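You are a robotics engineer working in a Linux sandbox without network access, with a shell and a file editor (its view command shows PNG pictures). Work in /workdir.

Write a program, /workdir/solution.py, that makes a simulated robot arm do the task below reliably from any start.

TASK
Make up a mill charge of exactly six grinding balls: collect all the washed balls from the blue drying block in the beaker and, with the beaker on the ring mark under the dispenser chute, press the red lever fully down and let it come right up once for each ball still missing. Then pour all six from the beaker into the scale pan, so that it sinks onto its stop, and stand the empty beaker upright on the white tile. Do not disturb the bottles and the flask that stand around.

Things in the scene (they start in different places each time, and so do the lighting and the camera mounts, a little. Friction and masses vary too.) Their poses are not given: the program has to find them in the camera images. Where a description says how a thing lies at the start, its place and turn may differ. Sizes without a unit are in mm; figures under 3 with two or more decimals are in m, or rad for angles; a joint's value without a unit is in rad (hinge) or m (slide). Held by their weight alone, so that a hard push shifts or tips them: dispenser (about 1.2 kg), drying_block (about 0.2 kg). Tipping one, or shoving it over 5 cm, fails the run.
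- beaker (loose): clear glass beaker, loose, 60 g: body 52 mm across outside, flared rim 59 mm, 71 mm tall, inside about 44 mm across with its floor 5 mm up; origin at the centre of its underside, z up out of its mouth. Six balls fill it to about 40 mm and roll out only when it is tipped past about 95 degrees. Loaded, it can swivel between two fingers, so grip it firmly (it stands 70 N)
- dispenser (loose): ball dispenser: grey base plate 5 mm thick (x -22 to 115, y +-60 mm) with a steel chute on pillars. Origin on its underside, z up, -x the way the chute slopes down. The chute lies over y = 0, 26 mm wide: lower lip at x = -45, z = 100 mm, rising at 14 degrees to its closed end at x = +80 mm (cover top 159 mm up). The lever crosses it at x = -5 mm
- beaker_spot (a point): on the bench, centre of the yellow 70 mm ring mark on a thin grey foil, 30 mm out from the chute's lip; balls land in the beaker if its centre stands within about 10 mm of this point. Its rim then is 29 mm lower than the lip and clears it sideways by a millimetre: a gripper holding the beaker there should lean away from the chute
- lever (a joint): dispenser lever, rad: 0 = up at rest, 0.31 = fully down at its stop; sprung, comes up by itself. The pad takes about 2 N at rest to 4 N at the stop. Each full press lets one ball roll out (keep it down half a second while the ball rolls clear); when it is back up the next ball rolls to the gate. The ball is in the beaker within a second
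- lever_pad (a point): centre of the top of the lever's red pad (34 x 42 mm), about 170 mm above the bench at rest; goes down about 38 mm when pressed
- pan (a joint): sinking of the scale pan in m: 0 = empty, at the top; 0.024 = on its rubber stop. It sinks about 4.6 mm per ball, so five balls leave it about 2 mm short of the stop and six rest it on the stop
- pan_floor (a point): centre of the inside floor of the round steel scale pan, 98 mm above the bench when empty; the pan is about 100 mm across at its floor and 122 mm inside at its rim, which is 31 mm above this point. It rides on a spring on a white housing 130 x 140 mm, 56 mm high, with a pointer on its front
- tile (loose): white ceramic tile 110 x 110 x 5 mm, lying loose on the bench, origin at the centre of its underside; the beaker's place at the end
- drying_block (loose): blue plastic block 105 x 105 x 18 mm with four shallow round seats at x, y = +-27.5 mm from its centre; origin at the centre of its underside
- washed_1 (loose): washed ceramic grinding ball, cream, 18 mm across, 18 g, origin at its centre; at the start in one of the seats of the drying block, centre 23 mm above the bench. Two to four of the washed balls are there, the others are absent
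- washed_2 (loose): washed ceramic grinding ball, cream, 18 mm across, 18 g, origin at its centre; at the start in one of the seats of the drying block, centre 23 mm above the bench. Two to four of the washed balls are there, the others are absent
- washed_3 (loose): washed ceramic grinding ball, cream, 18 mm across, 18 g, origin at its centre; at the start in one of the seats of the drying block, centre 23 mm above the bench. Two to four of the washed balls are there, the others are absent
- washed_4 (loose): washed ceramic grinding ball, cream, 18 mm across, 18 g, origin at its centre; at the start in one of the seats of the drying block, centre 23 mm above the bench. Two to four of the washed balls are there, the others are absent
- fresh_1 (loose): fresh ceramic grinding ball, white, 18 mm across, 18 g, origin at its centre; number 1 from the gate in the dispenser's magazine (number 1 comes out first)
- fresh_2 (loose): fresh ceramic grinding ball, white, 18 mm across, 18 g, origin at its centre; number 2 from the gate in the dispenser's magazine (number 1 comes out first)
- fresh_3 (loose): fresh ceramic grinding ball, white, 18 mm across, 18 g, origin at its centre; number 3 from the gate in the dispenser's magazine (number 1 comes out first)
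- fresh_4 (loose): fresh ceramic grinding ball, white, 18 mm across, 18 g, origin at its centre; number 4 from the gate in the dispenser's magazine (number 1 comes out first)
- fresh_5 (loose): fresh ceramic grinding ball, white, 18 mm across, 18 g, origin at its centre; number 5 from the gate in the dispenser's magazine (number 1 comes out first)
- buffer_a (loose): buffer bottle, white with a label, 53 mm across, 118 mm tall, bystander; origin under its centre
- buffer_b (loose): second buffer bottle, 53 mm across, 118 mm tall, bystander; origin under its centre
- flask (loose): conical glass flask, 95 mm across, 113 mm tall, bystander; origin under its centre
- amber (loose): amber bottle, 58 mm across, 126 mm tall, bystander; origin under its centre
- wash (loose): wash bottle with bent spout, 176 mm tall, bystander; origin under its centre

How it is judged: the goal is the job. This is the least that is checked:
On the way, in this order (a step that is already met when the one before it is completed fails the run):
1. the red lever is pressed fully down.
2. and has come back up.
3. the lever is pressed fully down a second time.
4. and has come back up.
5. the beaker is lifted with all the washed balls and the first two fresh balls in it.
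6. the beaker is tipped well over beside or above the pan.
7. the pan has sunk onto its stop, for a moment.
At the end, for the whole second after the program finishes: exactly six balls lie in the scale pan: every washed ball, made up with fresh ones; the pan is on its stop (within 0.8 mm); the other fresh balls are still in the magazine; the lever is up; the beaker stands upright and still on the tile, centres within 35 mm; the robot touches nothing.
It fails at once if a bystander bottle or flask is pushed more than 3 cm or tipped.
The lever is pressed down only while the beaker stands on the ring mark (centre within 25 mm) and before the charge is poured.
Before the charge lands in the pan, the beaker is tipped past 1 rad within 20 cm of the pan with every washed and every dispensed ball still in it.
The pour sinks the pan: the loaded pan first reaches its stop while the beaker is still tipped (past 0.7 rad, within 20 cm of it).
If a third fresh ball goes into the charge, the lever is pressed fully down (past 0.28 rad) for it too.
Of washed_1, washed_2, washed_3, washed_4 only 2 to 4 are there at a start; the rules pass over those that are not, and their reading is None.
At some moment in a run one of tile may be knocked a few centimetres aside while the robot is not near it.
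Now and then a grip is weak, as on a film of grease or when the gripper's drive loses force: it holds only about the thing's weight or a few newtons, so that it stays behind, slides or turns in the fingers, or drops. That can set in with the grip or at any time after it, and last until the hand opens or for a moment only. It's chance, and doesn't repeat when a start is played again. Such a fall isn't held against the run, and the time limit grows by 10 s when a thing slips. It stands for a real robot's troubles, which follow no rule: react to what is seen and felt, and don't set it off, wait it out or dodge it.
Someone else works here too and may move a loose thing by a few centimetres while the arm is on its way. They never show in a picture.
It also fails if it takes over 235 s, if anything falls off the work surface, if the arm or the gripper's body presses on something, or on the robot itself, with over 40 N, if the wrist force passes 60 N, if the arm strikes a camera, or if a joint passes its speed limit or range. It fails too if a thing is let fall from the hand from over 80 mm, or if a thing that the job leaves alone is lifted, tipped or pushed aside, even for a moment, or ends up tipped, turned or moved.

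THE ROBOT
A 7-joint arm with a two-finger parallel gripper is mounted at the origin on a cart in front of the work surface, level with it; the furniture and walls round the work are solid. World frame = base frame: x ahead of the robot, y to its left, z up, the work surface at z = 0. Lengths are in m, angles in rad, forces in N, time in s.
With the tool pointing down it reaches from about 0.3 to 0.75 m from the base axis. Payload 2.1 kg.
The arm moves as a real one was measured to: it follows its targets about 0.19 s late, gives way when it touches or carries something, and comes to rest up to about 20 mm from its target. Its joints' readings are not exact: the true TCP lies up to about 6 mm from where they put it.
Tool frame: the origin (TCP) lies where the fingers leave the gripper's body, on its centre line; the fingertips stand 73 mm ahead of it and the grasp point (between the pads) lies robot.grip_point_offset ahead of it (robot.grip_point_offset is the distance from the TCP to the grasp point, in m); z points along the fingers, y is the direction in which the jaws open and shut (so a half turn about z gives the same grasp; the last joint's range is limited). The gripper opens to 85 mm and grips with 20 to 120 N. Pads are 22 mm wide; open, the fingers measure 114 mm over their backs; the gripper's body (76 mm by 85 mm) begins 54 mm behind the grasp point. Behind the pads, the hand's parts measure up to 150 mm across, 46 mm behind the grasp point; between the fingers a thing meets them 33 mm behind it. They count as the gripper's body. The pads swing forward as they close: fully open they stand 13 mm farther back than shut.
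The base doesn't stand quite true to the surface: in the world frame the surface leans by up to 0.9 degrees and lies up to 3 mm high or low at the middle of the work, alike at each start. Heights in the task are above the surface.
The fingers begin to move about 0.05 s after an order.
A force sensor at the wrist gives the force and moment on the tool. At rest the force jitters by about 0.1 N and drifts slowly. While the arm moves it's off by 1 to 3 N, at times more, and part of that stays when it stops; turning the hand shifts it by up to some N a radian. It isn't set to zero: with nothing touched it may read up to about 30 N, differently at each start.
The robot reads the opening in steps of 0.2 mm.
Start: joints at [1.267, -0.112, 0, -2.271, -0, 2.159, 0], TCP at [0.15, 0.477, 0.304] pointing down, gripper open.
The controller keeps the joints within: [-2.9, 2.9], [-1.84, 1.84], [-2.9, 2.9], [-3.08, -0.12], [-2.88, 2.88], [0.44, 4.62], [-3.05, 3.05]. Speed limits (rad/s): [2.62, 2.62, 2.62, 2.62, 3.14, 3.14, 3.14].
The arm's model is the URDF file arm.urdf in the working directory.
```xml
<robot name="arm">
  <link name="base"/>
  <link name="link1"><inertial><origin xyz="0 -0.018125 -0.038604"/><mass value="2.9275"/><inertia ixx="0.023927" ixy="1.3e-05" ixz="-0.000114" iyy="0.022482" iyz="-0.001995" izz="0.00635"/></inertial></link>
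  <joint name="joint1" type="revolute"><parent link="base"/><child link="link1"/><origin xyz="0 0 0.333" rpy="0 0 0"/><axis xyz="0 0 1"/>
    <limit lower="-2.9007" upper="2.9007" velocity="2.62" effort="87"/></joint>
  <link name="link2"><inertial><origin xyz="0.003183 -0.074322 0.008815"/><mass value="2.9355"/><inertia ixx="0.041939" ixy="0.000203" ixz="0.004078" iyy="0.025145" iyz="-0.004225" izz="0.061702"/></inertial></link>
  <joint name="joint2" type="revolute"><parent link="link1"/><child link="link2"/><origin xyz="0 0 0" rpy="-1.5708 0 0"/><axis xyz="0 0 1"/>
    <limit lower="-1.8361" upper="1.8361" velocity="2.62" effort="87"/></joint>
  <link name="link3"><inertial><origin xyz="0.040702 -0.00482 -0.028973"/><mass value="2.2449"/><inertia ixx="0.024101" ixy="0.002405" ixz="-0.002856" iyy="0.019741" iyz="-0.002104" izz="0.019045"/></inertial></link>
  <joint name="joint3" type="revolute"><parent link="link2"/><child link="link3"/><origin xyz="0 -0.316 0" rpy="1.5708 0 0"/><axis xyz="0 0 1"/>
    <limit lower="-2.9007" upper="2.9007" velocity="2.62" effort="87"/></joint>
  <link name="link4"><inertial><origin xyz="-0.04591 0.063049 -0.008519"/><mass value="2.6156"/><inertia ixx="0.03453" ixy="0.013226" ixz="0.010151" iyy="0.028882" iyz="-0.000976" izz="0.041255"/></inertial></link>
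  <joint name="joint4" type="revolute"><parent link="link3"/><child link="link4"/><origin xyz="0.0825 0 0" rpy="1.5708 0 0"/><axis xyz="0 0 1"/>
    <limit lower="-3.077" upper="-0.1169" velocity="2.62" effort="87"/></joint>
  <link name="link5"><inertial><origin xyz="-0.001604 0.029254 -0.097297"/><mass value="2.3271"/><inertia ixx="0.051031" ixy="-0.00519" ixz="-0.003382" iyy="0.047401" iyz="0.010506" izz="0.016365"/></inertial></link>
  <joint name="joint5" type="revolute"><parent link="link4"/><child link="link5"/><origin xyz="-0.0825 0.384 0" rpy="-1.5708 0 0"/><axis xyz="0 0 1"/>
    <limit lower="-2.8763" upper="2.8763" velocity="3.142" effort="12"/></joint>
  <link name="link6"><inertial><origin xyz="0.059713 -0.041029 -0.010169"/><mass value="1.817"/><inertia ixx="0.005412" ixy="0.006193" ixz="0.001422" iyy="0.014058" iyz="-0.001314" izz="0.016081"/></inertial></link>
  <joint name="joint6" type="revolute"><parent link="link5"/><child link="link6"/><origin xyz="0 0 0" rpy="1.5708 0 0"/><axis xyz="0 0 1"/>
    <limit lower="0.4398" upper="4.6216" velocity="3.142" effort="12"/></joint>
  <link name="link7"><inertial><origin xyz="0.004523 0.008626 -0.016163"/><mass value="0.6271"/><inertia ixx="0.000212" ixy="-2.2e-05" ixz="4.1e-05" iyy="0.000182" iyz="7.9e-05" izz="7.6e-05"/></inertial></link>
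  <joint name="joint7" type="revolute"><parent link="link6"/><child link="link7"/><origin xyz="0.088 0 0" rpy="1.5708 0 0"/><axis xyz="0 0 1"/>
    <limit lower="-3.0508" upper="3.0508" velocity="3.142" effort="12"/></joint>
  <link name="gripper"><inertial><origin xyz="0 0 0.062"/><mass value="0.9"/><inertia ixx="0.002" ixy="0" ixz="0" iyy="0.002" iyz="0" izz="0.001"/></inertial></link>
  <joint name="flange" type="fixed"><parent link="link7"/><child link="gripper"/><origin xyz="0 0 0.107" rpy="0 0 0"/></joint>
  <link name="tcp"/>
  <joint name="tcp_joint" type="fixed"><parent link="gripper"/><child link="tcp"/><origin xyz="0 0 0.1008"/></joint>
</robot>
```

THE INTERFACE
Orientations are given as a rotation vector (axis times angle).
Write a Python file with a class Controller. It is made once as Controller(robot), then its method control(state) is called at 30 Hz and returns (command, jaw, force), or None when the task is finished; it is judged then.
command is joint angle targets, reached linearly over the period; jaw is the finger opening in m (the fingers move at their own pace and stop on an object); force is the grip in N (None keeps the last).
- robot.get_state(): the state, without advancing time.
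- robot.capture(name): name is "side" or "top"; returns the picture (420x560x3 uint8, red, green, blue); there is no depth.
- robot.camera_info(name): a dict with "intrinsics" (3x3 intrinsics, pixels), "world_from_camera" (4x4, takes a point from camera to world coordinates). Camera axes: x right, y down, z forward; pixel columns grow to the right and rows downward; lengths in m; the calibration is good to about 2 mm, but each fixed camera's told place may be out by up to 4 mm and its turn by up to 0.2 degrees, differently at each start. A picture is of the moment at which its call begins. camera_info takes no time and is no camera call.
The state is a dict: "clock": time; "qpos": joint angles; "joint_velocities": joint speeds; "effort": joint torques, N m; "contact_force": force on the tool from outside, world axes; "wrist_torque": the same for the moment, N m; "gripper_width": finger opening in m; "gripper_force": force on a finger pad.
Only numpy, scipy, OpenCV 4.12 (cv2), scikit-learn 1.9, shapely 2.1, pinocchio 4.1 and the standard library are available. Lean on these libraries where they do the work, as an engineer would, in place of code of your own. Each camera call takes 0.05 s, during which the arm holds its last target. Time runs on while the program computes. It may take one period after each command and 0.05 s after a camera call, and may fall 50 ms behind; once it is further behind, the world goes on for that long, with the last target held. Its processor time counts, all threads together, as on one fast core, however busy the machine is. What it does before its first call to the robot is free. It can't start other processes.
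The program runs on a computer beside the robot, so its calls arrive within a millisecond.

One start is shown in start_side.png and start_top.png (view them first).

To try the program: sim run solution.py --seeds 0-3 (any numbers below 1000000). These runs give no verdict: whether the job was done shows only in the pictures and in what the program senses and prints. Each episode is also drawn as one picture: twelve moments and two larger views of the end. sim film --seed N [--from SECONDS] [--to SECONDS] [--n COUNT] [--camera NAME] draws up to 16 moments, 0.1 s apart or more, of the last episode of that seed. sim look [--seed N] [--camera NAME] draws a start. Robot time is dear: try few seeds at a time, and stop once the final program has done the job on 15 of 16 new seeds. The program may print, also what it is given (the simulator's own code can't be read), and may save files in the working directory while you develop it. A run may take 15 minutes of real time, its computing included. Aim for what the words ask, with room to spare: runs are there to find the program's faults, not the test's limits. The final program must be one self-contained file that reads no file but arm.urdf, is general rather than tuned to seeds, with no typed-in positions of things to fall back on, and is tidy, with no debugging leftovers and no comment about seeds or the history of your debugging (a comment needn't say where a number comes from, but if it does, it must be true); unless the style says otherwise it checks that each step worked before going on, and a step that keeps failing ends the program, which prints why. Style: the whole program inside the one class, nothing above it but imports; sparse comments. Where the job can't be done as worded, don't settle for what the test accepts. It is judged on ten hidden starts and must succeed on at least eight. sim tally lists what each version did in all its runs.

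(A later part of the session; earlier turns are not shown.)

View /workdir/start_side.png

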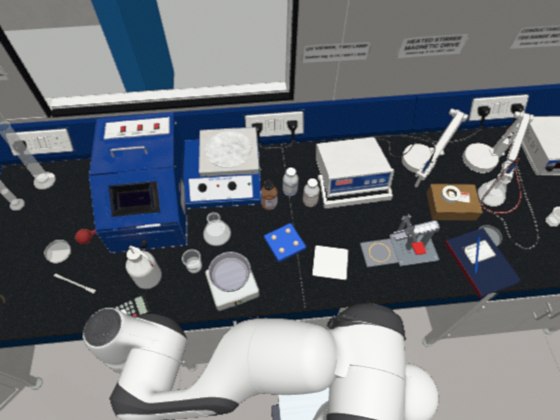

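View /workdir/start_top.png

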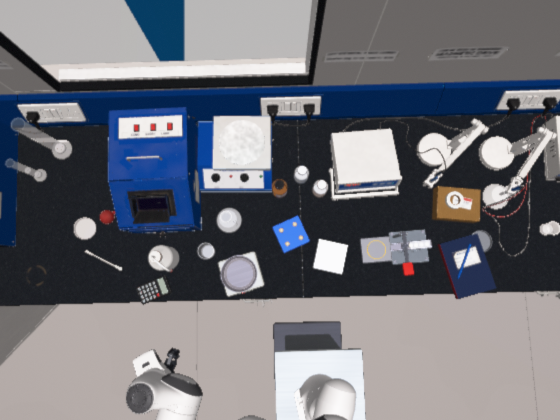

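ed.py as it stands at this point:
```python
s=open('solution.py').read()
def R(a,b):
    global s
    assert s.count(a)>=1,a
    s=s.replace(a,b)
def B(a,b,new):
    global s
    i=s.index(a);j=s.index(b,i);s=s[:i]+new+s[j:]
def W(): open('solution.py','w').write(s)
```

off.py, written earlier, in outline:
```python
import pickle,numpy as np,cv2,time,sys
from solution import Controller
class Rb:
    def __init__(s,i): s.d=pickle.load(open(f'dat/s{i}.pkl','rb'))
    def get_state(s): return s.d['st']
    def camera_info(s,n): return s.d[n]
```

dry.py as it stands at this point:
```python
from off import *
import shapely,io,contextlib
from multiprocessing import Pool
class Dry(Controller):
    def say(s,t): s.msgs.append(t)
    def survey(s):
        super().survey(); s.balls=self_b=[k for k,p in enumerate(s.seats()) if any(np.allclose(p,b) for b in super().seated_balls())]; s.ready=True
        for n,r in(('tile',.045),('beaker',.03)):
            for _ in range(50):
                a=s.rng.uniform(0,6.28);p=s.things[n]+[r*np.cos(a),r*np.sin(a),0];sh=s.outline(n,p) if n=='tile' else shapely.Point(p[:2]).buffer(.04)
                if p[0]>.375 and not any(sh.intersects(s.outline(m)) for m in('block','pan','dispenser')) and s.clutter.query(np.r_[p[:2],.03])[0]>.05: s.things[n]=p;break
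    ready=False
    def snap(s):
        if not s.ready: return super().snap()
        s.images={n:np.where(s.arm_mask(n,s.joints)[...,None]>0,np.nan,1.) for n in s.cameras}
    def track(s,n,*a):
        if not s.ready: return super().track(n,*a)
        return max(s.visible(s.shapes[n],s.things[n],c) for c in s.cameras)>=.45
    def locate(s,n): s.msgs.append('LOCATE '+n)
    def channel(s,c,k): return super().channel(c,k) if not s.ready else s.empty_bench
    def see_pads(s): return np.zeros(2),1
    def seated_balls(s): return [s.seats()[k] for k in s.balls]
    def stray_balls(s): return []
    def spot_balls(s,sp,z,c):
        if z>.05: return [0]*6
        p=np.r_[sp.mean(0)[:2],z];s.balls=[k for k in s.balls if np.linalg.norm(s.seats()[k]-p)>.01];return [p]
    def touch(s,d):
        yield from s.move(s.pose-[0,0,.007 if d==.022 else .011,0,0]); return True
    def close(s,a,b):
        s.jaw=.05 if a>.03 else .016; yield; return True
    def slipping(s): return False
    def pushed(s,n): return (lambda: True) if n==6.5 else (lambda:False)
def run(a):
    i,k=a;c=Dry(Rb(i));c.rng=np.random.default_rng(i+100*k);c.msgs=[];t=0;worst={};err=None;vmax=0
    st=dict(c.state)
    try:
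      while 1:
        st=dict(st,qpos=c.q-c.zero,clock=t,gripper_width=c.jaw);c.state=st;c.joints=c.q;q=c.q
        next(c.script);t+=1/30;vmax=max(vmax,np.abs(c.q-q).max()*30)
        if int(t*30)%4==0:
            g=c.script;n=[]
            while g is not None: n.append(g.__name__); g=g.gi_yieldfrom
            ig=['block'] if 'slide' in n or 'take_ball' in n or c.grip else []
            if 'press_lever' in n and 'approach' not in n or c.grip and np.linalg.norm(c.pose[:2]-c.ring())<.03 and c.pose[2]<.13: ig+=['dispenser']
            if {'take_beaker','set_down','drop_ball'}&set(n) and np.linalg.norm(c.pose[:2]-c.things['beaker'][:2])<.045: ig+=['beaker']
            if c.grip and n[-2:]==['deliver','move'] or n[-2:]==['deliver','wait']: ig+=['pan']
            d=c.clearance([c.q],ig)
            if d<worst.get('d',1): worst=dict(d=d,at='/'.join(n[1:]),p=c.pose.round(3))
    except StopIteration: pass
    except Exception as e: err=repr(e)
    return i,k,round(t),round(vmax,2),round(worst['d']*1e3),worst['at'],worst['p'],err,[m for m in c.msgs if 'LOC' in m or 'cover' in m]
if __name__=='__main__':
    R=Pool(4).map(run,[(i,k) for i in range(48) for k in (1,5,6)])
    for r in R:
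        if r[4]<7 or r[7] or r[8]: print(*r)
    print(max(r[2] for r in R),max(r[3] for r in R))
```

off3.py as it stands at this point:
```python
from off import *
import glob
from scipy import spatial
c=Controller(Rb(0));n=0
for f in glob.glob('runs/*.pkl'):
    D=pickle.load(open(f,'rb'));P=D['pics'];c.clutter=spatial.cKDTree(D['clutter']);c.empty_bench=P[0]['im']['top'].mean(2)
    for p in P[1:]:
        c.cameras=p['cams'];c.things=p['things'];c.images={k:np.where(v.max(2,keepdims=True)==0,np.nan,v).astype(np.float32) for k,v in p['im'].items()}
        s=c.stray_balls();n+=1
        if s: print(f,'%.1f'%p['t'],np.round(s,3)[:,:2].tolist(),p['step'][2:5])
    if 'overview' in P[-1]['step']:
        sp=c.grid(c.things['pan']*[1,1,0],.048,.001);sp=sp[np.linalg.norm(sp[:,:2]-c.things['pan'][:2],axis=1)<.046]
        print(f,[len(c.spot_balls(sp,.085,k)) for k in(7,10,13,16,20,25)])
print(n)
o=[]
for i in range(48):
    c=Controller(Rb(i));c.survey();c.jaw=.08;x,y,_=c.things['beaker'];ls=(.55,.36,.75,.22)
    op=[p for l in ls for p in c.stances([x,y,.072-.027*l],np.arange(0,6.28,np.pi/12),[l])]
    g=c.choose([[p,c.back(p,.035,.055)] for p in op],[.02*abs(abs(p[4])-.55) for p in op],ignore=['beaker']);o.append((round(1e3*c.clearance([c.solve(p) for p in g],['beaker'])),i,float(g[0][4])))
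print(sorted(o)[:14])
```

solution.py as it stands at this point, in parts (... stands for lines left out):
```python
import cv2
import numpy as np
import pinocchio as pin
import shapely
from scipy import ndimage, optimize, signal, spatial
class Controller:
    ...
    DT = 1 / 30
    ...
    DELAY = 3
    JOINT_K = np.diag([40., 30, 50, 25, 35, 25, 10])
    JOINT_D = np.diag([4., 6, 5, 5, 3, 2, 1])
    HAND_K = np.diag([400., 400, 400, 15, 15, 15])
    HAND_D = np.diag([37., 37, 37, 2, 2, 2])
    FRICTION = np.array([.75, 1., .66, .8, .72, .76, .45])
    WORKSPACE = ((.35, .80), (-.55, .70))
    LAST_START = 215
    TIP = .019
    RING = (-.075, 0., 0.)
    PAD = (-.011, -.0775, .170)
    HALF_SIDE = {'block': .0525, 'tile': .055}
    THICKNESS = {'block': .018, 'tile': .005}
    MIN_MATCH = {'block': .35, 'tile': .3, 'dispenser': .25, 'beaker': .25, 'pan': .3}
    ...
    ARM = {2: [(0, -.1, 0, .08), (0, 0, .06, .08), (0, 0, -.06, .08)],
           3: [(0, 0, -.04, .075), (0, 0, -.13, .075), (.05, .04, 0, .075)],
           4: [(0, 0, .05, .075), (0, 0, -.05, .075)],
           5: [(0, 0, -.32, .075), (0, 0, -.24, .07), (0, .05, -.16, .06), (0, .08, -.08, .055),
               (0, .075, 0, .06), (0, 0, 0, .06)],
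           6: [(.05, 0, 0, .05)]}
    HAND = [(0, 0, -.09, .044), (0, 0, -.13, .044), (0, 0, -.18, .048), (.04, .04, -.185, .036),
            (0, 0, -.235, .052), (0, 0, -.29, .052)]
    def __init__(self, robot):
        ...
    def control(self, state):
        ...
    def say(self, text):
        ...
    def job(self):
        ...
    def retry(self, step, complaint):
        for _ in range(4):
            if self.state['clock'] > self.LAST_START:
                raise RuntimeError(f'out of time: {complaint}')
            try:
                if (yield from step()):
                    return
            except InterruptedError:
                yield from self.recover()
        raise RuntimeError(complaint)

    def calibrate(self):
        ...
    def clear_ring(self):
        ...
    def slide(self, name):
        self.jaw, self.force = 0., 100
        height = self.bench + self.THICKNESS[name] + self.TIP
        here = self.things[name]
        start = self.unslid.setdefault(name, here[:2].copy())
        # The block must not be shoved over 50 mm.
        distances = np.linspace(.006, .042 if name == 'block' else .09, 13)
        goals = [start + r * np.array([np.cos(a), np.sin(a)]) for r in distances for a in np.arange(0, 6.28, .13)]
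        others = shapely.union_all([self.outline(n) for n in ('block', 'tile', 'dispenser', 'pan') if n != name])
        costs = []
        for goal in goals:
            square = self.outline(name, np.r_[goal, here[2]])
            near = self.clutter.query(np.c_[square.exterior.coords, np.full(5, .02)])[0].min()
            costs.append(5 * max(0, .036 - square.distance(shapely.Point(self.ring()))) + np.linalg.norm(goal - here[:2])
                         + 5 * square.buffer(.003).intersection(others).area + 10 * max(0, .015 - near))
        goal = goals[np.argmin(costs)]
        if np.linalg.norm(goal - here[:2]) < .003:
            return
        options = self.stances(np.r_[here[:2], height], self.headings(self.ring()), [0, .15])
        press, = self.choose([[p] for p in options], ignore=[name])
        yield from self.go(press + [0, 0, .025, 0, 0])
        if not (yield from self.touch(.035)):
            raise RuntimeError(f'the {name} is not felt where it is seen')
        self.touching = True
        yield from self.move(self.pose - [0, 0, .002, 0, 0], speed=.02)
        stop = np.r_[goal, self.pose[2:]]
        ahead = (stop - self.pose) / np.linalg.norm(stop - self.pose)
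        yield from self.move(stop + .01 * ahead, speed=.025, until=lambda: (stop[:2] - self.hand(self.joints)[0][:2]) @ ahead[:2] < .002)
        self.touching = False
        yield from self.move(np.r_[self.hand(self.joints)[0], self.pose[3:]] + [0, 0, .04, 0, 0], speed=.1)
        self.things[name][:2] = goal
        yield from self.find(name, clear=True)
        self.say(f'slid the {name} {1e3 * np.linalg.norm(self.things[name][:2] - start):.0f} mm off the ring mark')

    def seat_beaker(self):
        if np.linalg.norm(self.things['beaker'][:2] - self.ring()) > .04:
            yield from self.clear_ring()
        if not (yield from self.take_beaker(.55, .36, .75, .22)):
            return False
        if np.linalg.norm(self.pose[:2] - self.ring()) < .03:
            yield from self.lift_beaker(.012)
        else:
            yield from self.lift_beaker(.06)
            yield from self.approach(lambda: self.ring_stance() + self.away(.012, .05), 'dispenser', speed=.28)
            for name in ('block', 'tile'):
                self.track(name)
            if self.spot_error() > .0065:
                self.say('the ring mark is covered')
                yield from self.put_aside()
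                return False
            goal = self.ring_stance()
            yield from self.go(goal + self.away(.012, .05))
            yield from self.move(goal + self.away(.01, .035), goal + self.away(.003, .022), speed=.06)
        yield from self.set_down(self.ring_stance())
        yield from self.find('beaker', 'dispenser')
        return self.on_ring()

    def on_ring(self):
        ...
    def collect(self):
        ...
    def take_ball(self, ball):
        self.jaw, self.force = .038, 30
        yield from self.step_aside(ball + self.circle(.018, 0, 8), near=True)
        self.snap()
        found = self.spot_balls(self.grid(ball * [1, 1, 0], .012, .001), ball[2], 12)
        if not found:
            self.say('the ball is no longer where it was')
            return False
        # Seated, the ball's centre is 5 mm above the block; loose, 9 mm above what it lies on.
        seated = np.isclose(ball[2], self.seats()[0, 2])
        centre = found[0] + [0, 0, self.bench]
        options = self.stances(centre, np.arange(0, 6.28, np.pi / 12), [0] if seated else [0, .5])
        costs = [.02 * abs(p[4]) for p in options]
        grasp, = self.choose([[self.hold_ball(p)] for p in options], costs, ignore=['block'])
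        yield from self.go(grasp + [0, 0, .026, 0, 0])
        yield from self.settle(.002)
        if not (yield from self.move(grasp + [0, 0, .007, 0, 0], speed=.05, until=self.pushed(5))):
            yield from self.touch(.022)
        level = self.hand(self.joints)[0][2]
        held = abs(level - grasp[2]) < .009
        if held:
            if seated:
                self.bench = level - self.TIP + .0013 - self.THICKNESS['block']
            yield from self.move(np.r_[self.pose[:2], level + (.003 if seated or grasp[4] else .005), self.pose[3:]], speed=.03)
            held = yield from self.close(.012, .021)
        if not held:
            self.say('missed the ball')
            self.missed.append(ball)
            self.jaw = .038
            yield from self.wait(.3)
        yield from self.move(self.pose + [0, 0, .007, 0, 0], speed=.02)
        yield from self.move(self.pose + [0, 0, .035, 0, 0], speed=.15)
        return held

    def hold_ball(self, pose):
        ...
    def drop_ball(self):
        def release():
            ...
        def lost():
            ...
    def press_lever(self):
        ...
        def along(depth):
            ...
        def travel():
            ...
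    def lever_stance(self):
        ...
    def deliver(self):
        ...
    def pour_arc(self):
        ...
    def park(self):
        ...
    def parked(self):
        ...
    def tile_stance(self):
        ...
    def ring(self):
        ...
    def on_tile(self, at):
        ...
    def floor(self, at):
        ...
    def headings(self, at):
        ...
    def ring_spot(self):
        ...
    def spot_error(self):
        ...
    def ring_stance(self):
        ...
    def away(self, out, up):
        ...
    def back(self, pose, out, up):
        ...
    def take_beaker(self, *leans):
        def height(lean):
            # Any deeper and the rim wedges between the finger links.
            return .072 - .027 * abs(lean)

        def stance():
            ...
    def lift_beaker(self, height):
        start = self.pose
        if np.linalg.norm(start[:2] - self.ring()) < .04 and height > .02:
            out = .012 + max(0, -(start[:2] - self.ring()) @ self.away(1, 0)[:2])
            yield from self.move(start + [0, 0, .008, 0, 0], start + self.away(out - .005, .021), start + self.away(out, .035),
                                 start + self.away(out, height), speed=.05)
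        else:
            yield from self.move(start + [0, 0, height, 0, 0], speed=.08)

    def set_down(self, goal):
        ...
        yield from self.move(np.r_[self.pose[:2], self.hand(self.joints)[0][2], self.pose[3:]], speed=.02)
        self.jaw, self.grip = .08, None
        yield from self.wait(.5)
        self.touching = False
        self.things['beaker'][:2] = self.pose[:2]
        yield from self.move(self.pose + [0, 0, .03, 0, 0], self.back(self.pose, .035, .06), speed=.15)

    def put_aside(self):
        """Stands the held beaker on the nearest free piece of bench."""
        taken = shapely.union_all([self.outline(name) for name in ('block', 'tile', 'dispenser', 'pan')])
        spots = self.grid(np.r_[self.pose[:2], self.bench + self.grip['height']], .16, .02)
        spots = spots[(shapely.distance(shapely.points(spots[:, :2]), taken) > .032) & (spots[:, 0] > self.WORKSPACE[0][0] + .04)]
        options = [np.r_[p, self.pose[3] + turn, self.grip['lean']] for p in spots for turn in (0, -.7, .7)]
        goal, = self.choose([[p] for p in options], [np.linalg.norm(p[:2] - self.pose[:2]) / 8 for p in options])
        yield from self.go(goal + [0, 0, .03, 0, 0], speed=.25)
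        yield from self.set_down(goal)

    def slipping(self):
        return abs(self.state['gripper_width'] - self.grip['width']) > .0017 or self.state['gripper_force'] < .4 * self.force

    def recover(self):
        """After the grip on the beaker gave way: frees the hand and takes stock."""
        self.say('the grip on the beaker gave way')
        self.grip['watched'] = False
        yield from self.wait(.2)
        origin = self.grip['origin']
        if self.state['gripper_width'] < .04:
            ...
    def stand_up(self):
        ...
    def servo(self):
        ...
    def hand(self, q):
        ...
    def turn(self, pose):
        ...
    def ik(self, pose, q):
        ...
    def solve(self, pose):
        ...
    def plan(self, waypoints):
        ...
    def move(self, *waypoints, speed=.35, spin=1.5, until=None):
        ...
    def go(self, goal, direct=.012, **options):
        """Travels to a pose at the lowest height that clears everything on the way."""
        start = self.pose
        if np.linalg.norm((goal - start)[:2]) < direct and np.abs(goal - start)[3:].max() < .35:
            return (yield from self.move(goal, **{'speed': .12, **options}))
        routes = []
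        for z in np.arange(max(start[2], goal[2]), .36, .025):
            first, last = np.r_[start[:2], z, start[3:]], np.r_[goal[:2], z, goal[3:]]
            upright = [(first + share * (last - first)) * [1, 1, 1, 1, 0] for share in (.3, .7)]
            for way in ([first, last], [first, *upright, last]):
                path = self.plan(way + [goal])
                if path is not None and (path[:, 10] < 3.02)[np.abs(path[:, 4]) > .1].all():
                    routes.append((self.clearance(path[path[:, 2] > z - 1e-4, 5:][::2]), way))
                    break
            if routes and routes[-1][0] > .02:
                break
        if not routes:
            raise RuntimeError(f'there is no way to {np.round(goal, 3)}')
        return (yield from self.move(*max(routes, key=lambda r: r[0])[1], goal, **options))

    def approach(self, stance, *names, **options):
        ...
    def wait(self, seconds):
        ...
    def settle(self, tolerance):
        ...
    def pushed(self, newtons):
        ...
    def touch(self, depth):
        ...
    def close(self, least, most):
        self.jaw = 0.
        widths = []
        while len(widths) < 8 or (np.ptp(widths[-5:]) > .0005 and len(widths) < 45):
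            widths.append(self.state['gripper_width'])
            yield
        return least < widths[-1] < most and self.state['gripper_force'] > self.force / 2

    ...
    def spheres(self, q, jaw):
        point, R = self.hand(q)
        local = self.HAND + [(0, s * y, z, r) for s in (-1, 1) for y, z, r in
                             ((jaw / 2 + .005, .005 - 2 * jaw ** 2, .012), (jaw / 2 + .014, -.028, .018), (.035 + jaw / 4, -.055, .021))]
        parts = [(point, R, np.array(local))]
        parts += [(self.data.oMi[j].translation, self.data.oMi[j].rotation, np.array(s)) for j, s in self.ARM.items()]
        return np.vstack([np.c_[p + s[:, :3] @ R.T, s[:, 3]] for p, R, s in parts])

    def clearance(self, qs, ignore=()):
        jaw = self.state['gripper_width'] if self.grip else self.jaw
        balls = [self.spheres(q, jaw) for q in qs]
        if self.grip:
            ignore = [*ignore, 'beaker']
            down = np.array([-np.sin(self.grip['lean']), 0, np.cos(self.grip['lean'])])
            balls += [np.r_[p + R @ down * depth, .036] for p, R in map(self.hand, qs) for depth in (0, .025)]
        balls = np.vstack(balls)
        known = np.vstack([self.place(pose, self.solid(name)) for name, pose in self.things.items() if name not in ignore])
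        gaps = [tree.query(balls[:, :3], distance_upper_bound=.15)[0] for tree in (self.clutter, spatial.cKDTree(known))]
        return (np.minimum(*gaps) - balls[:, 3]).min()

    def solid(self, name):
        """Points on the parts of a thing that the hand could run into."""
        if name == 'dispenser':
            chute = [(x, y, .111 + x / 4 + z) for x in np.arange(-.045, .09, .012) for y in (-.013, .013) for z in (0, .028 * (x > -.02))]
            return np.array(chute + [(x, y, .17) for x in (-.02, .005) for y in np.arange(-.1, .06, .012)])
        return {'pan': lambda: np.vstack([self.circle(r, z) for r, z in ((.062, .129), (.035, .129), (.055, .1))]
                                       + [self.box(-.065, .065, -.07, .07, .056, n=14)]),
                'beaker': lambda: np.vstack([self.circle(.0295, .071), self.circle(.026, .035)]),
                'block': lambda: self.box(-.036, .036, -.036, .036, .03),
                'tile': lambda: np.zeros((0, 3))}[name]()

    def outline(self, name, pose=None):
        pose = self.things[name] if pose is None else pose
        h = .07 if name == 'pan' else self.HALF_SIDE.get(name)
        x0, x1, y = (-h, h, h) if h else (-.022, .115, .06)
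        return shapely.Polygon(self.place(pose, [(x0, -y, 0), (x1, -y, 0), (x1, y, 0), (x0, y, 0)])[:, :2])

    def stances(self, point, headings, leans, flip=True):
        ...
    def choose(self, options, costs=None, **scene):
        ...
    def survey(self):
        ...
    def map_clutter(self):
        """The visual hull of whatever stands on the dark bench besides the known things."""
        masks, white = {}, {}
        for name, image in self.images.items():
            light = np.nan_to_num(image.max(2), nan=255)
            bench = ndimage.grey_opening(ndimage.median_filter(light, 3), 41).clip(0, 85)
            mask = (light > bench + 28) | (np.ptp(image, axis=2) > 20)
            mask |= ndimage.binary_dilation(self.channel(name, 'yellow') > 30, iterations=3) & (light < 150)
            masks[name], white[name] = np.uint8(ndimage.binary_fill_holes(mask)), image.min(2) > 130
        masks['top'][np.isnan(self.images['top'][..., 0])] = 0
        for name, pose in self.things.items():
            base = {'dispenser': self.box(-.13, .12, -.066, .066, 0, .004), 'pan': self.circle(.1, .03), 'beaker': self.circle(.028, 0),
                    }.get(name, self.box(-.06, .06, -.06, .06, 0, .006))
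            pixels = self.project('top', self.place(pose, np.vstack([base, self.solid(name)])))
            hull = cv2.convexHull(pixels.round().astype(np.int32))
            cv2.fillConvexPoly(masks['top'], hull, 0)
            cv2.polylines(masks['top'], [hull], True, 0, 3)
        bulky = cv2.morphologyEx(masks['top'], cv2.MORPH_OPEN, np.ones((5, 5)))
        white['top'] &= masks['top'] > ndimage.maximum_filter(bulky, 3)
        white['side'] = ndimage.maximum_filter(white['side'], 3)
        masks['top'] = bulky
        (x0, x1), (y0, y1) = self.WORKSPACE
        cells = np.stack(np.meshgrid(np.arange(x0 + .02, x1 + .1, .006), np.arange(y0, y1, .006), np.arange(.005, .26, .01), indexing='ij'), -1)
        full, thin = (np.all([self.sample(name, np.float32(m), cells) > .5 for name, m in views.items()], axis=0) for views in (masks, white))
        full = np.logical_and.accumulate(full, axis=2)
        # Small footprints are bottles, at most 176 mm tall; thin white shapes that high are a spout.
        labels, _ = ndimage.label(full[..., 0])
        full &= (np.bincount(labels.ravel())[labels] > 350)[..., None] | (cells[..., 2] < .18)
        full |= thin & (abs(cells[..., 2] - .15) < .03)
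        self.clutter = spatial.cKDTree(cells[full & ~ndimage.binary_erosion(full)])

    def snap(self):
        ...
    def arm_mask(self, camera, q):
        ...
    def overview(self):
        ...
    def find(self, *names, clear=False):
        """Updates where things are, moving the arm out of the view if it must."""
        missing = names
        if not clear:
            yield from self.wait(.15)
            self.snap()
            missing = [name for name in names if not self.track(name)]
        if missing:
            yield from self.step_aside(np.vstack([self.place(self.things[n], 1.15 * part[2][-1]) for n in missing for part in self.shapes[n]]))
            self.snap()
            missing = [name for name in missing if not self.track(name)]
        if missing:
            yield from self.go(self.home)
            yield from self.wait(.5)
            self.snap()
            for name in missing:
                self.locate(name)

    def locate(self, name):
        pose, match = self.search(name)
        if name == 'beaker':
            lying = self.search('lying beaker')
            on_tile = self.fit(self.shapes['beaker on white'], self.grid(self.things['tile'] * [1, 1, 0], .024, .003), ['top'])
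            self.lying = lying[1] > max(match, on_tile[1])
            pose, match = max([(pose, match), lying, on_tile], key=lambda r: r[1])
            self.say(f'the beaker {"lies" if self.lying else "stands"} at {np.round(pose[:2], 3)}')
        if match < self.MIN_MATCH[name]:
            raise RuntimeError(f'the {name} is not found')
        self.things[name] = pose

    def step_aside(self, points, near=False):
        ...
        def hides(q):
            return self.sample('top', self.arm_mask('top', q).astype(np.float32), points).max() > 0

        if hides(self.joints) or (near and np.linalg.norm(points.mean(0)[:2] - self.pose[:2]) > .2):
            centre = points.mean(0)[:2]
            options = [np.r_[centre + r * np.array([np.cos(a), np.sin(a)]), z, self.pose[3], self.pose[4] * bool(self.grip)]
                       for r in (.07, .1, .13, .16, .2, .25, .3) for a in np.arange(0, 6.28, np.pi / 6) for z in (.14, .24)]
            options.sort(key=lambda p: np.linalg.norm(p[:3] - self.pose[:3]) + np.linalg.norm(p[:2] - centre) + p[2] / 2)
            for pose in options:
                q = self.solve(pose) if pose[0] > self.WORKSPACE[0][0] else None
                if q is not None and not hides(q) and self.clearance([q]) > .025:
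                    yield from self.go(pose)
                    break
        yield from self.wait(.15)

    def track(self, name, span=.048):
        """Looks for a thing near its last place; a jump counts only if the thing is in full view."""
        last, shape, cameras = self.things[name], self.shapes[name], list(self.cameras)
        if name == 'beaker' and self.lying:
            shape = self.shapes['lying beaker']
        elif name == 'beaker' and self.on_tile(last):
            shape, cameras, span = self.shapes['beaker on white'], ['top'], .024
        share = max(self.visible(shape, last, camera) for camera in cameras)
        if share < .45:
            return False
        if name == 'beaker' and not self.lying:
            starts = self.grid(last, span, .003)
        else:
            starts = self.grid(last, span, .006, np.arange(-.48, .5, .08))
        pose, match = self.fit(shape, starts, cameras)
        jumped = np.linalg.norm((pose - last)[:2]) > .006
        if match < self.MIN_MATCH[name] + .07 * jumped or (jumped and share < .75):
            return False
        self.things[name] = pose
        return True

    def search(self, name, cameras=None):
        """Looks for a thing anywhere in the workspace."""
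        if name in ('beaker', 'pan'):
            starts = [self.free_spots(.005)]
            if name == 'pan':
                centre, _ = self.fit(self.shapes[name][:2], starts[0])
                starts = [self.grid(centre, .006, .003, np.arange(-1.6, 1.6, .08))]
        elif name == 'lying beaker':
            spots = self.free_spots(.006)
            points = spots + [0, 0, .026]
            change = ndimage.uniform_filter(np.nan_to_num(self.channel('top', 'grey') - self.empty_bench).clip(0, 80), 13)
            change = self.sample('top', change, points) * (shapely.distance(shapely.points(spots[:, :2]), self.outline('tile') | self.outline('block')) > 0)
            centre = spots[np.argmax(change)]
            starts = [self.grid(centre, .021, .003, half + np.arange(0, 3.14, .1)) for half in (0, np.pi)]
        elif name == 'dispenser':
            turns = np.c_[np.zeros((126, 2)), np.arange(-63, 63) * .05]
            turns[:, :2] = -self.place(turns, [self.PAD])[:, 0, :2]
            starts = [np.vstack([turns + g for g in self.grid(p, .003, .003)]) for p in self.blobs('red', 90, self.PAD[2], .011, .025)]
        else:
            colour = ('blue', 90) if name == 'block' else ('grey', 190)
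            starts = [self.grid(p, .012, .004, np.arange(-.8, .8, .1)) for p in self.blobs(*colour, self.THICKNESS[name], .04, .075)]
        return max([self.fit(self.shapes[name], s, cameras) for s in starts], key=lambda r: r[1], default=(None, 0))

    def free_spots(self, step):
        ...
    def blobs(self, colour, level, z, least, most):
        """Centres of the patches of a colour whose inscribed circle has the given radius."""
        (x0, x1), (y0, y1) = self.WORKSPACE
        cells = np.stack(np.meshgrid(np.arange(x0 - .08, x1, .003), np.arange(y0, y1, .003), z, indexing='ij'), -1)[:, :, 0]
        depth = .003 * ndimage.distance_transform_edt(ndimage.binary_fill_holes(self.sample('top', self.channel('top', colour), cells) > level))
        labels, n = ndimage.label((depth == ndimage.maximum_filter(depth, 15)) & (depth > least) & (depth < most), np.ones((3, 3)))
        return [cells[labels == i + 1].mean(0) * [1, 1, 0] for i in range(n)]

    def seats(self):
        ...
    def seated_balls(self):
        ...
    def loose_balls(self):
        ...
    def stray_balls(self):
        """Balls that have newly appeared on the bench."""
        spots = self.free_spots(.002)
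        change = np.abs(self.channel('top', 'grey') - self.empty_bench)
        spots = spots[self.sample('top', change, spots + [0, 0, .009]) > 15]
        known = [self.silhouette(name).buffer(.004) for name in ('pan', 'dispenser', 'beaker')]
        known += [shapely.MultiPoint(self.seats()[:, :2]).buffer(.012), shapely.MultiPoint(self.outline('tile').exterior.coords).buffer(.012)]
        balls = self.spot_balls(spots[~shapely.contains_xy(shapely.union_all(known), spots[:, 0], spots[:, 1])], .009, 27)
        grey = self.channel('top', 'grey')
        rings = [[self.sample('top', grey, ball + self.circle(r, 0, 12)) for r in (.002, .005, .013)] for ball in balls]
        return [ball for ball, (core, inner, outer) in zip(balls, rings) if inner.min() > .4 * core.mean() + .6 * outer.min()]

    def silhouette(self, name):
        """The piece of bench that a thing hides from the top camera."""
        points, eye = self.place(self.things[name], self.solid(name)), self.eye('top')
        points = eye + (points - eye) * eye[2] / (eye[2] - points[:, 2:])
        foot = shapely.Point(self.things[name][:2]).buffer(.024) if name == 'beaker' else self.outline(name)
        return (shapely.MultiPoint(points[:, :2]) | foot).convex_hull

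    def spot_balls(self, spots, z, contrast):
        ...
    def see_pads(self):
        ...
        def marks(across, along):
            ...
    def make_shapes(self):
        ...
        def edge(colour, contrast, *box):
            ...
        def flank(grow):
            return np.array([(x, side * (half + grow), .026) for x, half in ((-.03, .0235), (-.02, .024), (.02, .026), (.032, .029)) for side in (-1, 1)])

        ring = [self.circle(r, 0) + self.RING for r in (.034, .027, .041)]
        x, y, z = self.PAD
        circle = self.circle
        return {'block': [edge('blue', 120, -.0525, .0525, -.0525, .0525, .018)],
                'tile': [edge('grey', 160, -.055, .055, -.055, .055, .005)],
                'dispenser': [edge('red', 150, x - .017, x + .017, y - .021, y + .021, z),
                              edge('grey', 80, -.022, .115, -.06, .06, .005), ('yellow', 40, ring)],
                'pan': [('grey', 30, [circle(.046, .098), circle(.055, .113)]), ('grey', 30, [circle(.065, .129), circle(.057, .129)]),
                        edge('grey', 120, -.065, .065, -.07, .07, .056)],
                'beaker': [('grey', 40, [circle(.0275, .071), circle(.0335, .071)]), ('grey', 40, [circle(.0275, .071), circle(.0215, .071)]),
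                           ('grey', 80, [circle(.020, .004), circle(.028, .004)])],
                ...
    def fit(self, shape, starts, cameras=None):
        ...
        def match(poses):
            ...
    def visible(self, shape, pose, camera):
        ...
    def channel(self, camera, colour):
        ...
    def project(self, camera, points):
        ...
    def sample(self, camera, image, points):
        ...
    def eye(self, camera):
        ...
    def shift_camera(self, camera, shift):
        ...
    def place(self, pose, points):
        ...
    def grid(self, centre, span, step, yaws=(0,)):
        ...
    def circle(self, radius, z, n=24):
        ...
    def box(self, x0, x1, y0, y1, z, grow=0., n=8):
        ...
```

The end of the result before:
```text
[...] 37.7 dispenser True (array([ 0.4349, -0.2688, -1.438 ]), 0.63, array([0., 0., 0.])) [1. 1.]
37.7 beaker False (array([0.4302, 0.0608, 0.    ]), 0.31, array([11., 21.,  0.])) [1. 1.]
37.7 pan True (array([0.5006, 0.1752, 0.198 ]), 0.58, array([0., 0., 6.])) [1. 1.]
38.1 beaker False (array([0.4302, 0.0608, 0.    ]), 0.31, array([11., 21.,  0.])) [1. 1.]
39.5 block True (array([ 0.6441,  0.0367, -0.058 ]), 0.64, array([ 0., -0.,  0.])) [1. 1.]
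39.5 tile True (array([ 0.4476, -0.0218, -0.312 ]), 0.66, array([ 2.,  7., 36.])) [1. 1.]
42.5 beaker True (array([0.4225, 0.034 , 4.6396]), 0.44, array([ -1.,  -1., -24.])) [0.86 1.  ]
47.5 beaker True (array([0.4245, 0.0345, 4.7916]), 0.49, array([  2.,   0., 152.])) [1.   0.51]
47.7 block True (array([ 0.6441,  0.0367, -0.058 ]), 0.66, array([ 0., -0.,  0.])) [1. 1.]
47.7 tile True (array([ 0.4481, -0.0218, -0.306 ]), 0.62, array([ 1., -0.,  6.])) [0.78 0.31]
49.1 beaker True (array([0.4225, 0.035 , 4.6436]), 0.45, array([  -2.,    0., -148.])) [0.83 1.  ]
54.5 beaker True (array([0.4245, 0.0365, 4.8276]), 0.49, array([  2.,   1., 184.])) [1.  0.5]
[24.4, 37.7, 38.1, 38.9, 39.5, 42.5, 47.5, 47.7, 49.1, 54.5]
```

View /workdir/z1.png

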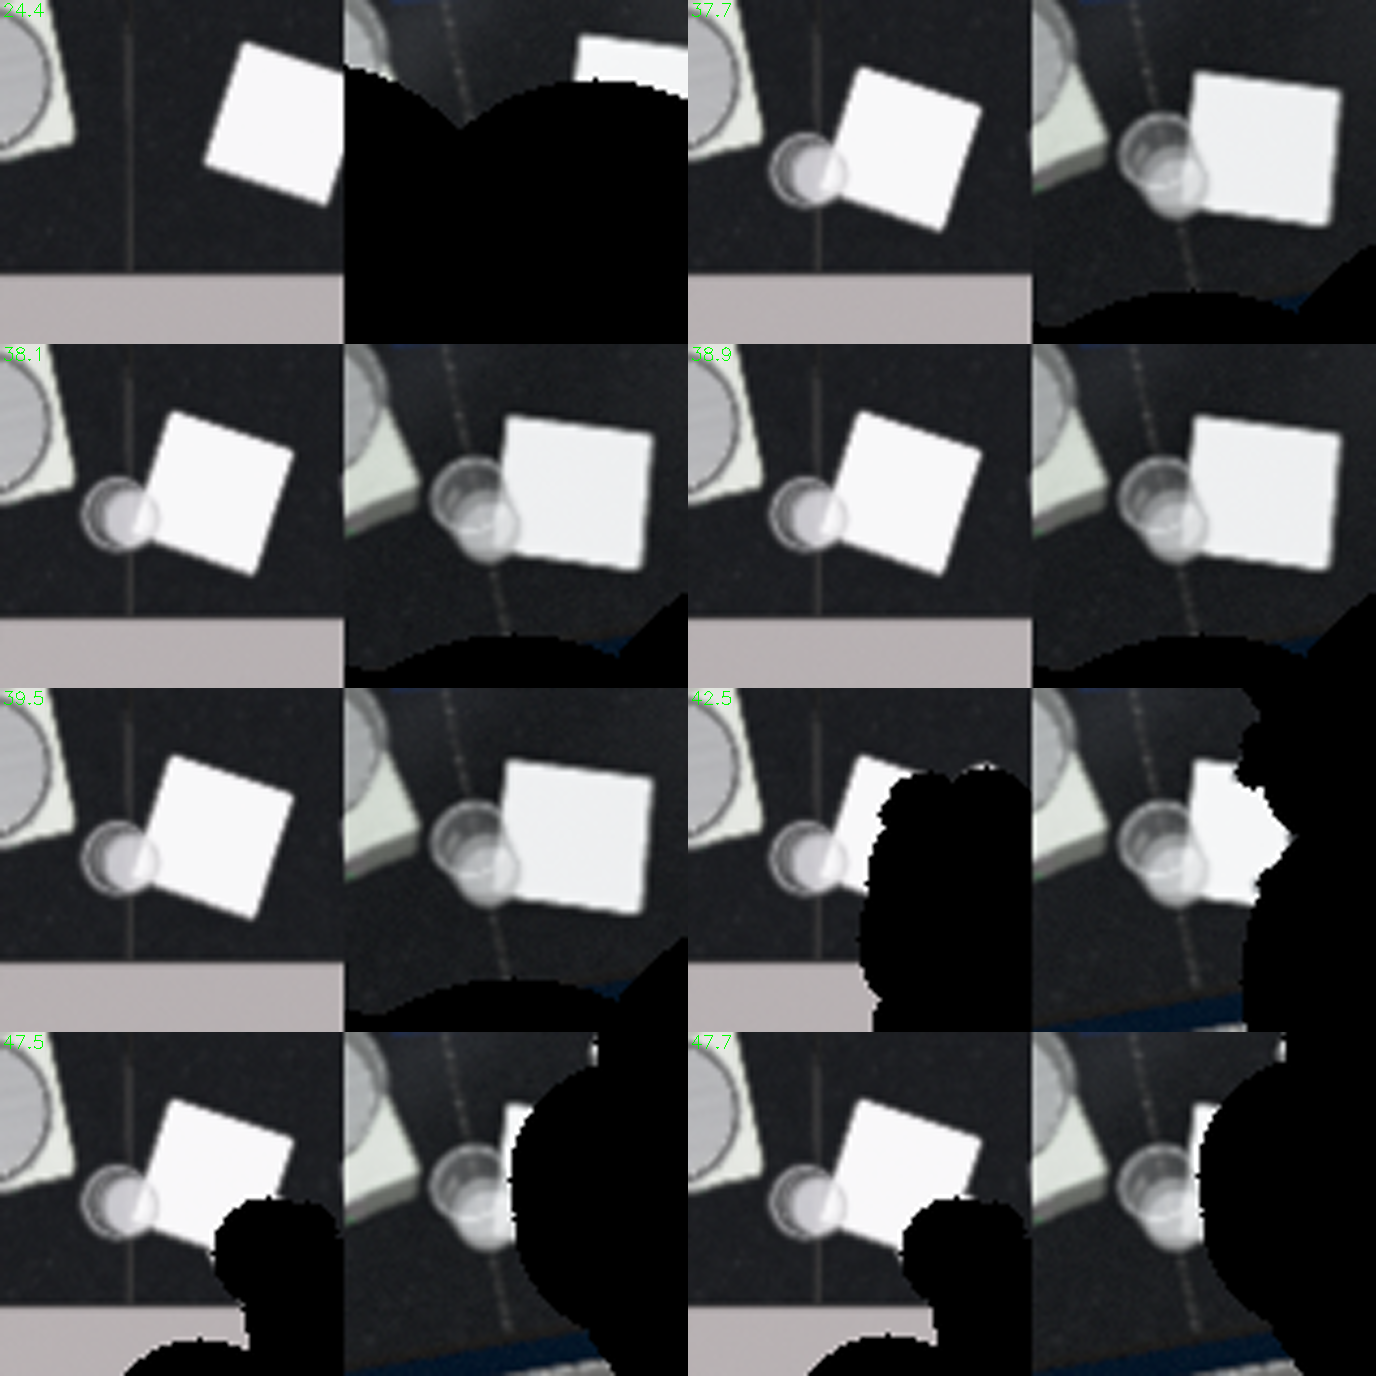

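```bash
cd /workdir; python - <<'E'
from ed import *
R("""        if np.linalg.norm(self.things['beaker'][:2] - self.ring()) > .04:
            yield from self.clear_ring()
""","        yield from self.clear_ring()\n")
R("for n in ('block', 'tile', 'dispenser', 'pan') if n != name])","for n in self.things if n != name])")
R("""        h = .07 if name == 'pan' else""","""        if name == 'beaker':
            return shapely.Point(pose[:2]).buffer(.024)
        h = .07 if name == 'pan' else""")
R("""        foot = shapely.Point(self.things[name][:2]).buffer(.024) if name == 'beaker' else self.outline(name)
        return (shapely.MultiPoint(points[:, :2]) | foot).convex_hull""","""        return (shapely.MultiPoint(points[:, :2]) | self.outline(name)).convex_hull""")
R("def track(self, name, span=.048):","def track(self, name, span=None):")
R("""        if name == 'beaker' and self.lying:
            shape =""","""        span = span or (.084 if name == 'tile' else .048)
        if name == 'beaker' and self.lying:
            shape =""")
R("        for _ in range(4):\n            if self.state['clock']","        for _ in range(6):\n            if self.state['clock']")
B("    def put_aside","    def slipping",'''    def put_aside(self):
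        """Stands the held beaker on the nearest free piece of bench."""
        def stance():
            taken = shapely.union_all([self.outline(name) for name in self.things if name != 'beaker'])
            spots = self.grid(np.r_[self.pose[:2], self.bench + self.grip['height']], .16, .02)
            free = (shapely.distance(shapely.points(spots[:, :2]), taken) > .035) & (spots[:, 0] > self.WORKSPACE[0][0] + .04)
            options = [np.r_[p, self.pose[3] + turn, self.grip['lean']] for p in spots[free] for turn in (0, -.7, .7)]
            return self.choose([[p] for p in options], [np.linalg.norm(p[:2] - self.pose[:2]) / 8 for p in options])[0]

        yield from self.approach(lambda: stance() + [0, 0, .03, 0, 0], 'tile', speed=.25)
        goal = stance()
        yield from self.go(goal + [0, 0, .03, 0, 0], speed=.25)
        yield from self.set_down(goal)

''')
B("            lying = self.search('lying beaker')","            self.say(f'the beaker {","""            on_tile = self.fit(self.shapes['beaker on white'], self.grid(self.things['tile'] * [1, 1, 0], .024, .003), ['top'])
            pose, match = max([(pose, match), on_tile], key=lambda r: r[1])
            self.lying = match < .28
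            if self.lying:
                pose, match = self.search('lying beaker')
""")
R("""        yield from self.move(self.pose + [0, 0, .007, 0, 0], speed=.02)
        yield from self.move(self.pose + [0, 0, .035""","""        start = self.pose
        yield from self.move(start + [0, 0, .007, 0, 0], speed=.02, until=lambda: held and self.weak())
        if held and self.weak():
            self.say('the grip on the ball gave way')
            yield from self.move(start, speed=.02)
            held, self.jaw = False, .038
            yield from self.wait(.3)
        yield from self.move(self.pose + [0, 0, .035""")
R("> .0017 or self.state['gripper_force'] < .4 * self.force","> .0017 or self.weak()")
R("and self.state['gripper_force'] > self.force / 2","and not self.weak()")
R("    def slipping(self):","    def weak(self):\n        return self.state['gripper_force'] < .4 * self.force\n\n    def slipping(self):")
R("# Any deeper and the rim wedges between the finger links.","# The less the hand leans, the higher it grips, to keep the rim clear of the finger links.")
R("""            for way in ([first, last], [first, *upright, last]):""","""            square = [[p * [1, 1, 1, 1, 0], np.r_[p[:3], np.arctan2(p[1], p[0]), 0]] for p in (first, last)]
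            for way in ([first, last], [first, *upright, last], [first, *square[0], *square[1][::-1], last]):""")
R("def clearance(self, qs, ignore=()):\n        jaw = self.state['gripper_width'] if self.grip else self.jaw","def clearance(self, qs, ignore=(), jaw=0):\n        jaw = self.state['gripper_width'] if self.grip else max(jaw, self.jaw)")
R("self.clearance([q]) > .025","self.clearance([q], jaw=.08) > .025")
# wrap long lines
R("""        local = self.HAND + [(0, s * y, z, r) for s in (-1, 1) for y, z, r in
                             ((jaw / 2 + .005, .005 - 2 * jaw ** 2, .012), (jaw / 2 + .014, -.028, .018), (.035 + jaw / 4, -.055, .021))]
""","""        finger = (jaw / 2 + .005, .005 - 2 * jaw ** 2, .012), (jaw / 2 + .014, -.028, .018), (.035 + jaw / 4, -.055, .021)
        local = self.HAND + [(0, side * y, z, r) for side in (-1, 1) for y, z, r in finger]
""")
R("for x in np.arange(-.045, .09, .012) for y in (-.013, .013)","for x in np.arange(-.045, .09, .012)\n                     for y in (-.013, .013)")
R("""self.circle(.1, .03), 'beaker': self.circle(.028, 0),
                    }.get(""","""self.circle(.1, .03),
                    'beaker': self.circle(.028, 0)}.get(""")
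R("        cells = np.stack(np.meshgrid(np.arange(x0 + .02, x1 + .1, .006), np.arange(y0, y1, .006), np.arange(.005, .26, .01), indexing='ij'), -1)","        axes = np.arange(x0 + .02, x1 + .1, .006), np.arange(y0, y1, .006), np.arange(.005, .26, .01)\n        cells = np.stack(np.meshgrid(*axes, indexing='ij'), -1)")
R("for name, m in views.items()], axis=0) for views","for name, m in views.items()], axis=0)\n                      for views")
R("            yield from self.step_aside(np.vstack([self.place(self.things[n], 1.15 * part[2][-1]) for n in missing for part in self.shapes[n]]))","            points = [self.place(self.things[name], 1.15 * part[2][-1]) for name in missing for part in self.shapes[name]]\n            yield from self.step_aside(np.vstack(points))")
B("            points = spots + [0, 0, .026]","            starts = [self.grid(centre, .021","""            spots = spots[~shapely.contains_xy(self.outline('tile') | self.outline('block'), spots[:, 0], spots[:, 1])]
            change = ndimage.uniform_filter(np.nan_to_num(self.channel('top', 'grey') - self.empty_bench).clip(0, 80), 13)
            centre = spots[np.argmax(self.sample('top', change, spots + [0, 0, .026]))]
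""")
R("        depth = .003 * ndimage.distance_transform_edt(ndimage.binary_fill_holes(self.sample('top', self.channel('top', colour), cells) > level))","        patches = ndimage.binary_fill_holes(self.sample('top', self.channel('top', colour), cells) > level)\n        depth = .003 * ndimage.distance_transform_edt(patches)")
R("        known += [shapely.MultiPoint(self.seats()[:, :2]).buffer(.012), shapely.MultiPoint(self.outline('tile').exterior.coords).buffer(.012)]","        known += [shapely.MultiPoint(points).buffer(.012) for points in (self.seats()[:, :2], self.outline('tile').exterior.coords)]")
R("            return np.array([(x, side * (half + grow), .026) for x, half in ((-.03, .0235), (-.02, .024), (.02, .026), (.032, .029)) for side in (-1, 1)])","            taper = (-.03, .0235), (-.02, .024), (.02, .026), (.032, .029)\n            return np.array([(x, side * (half + grow), .026) for x, half in taper for side in (-1, 1)])")
R("[('grey', 40, [circle(.0275, .071), circle(.0335, .071)]), ('grey', 40,","[('grey', 40, [circle(.0275, .071), circle(.0335, .071)]),\n                           ('grey', 40,")
W()
E
cat > off4.py <<'E'
from off import *
from scipy import spatial
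import glob
c=Controller(Rb(0))
def load(D,p):
    c.clutter=spatial.cKDTree(D['clutter']);c.empty_bench=D['pics'][0]['im']['top'].mean(2);c.cameras=p['cams'];c.things={k:v.copy() for k,v in p['things'].items()};c.lying=False
    c.images={k:np.where(v.max(2,keepdims=True)==0,np.nan,v).astype(np.float32) for k,v in p['im'].items()}
for f in sorted(glob.glob('runs/*.pkl')):
    D=pickle.load(open(f,'rb'))
    for p in [p for p in D['pics'] if 'overview' in p['step']][:3]:
        load(D,p);t=time.time();ok=c.track('tile');t=time.time()-t
        u=c.search('beaker');w=c.fit(c.shapes['beaker on white'],c.grid(c.things['tile']*[1,1,0],.024,.003),['top']);l=c.search('lying beaker')
        print(f[5:12],'%5.1f'%p['t'],'tile',ok,'%.2f s'%t,'ontile' if c.on_tile(c.things['beaker']) else '      ','up %.2f (%3.0f mm) white %.2f lying %.2f'%(u[1],1e3*np.linalg.norm((u[0]-p['things']['beaker'])[:2]),w[1],l[1]))
E
OMP_NUM_THREADS=1 python off4.py; sed -i 's/    def slipping(s): return False/    def slipping(s): return False\n    def weak(s): return False/' dry.py; OMP_NUM_THREADS=1 python dry.py
```

```text
0.43134 111.9 tile True 0.16 s ontile up 0.18 (205 mm) white 0.87 lying 0.23
0.43431  24.2 tile True 0.11 s        up 0.64 (  1 mm) white 0.02 lying 0.28
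0.43431  35.7 tile True 0.10 s        up 0.66 (  1 mm) white 0.01 lying 0.28
0.43431 132.9 tile True 0.10 s ontile up 0.19 (148 mm) white 0.97 lying 0.29
0.43740 123.3 tile True 0.10 s ontile up 0.18 (131 mm) white 0.93 lying 0.38
0.44006 107.5 tile True 0.11 s ontile up 0.17 (164 mm) white 0.97 lying 0.44
0.44044 100.0 tile True 0.09 s        up 0.61 (  5 mm) white 0.01 lying 0.46
0.44044 124.2 tile True 0.13 s ontile up 0.18 (320 mm) white 0.90 lying 0.36
0.44289  35.9 tile True 0.12 s        up 0.51 (  0 mm) white 0.01 lying 0.31
0.44289  36.5 tile True 0.11 s        up 0.51 (  0 mm) white 0.01 lying 0.31
0.44289  97.5 tile True 0.12 s        up 0.49 (  2 mm) white 0.01 lying 0.30
0.44479  43.8 tile True 0.13 s        up 0.48 (  1 mm) white 0.19 lying 0.39
0.44479 116.0 tile True 0.12 s ontile up 0.25 (327 mm) white 0.95 lying 0.38
0.44849 100.5 tile True 0.13 s ontile up 0.19 ( 54 mm) white 0.95 lying 0.42
0.45089  21.9 tile True 0.14 s        up 0.67 (  4 mm) white 0.13 lying 0.40
0.45089  37.7 tile True 0.14 s        up 0.31 ( 23 mm) white 0.14 lying 0.39
0.45089  38.1 tile True 0.12 s        up 0.31 ( 23 mm) white 0.14 lying 0.39
0.45223 105.6 tile True 0.16 s ontile up 0.19 (219 mm) white 0.92 lying 0.32
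0.46310  29.6 tile True 0.11 s        up 0.19 (207 mm) white 0.01 lying 0.02
0.46310  30.0 tile True 0.12 s        up 0.18 (207 mm) white 0.01 lying 0.35
0.46310  30.8 tile True 0.11 s        up 0.19 (208 mm) white 0.01 lying 0.07
0.46511 121.4 tile True 0.15 s ontile up 0.18 (163 mm) white 0.95 lying 0.23
0.46533  37.5 tile True 0.15 s        up 0.50 (  1 mm) white 0.01 lying 0.30
0.46533  38.2 tile True 0.11 s        up 0.50 (  0 mm) white 0.01 lying 0.31
0.46533 107.9 tile True 0.11 s        up 0.47 (  0 mm) white 0.01 lying 0.30
0.46829 112.5 tile True 0.09 s ontile up 0.18 (314 mm) white 0.95 lying 0.41
0.47025  66.2 tile True 0.13 s        up 0.43 (  1 mm) white 0.02 lying 0.30
3 6 97 1.9 2 retry/seat_beaker/take_beaker/go/move [0.547 0.489 0.192 0.785 0.359] None []
16 5 101 1.9 6 retry/seat_beaker/take_beaker/settle/wait [ 0.538  0.328  0.066 -1.833  0.22 ] None []
19 6 91 1.9 8 retry/seat_beaker/approach/go/move [ 0.533 -0.193  0.133 -1.774  0.55 ] RuntimeError('there is no way to [0.15  0.477 0.248 1.267 0.   ]') []
104 1.9
```

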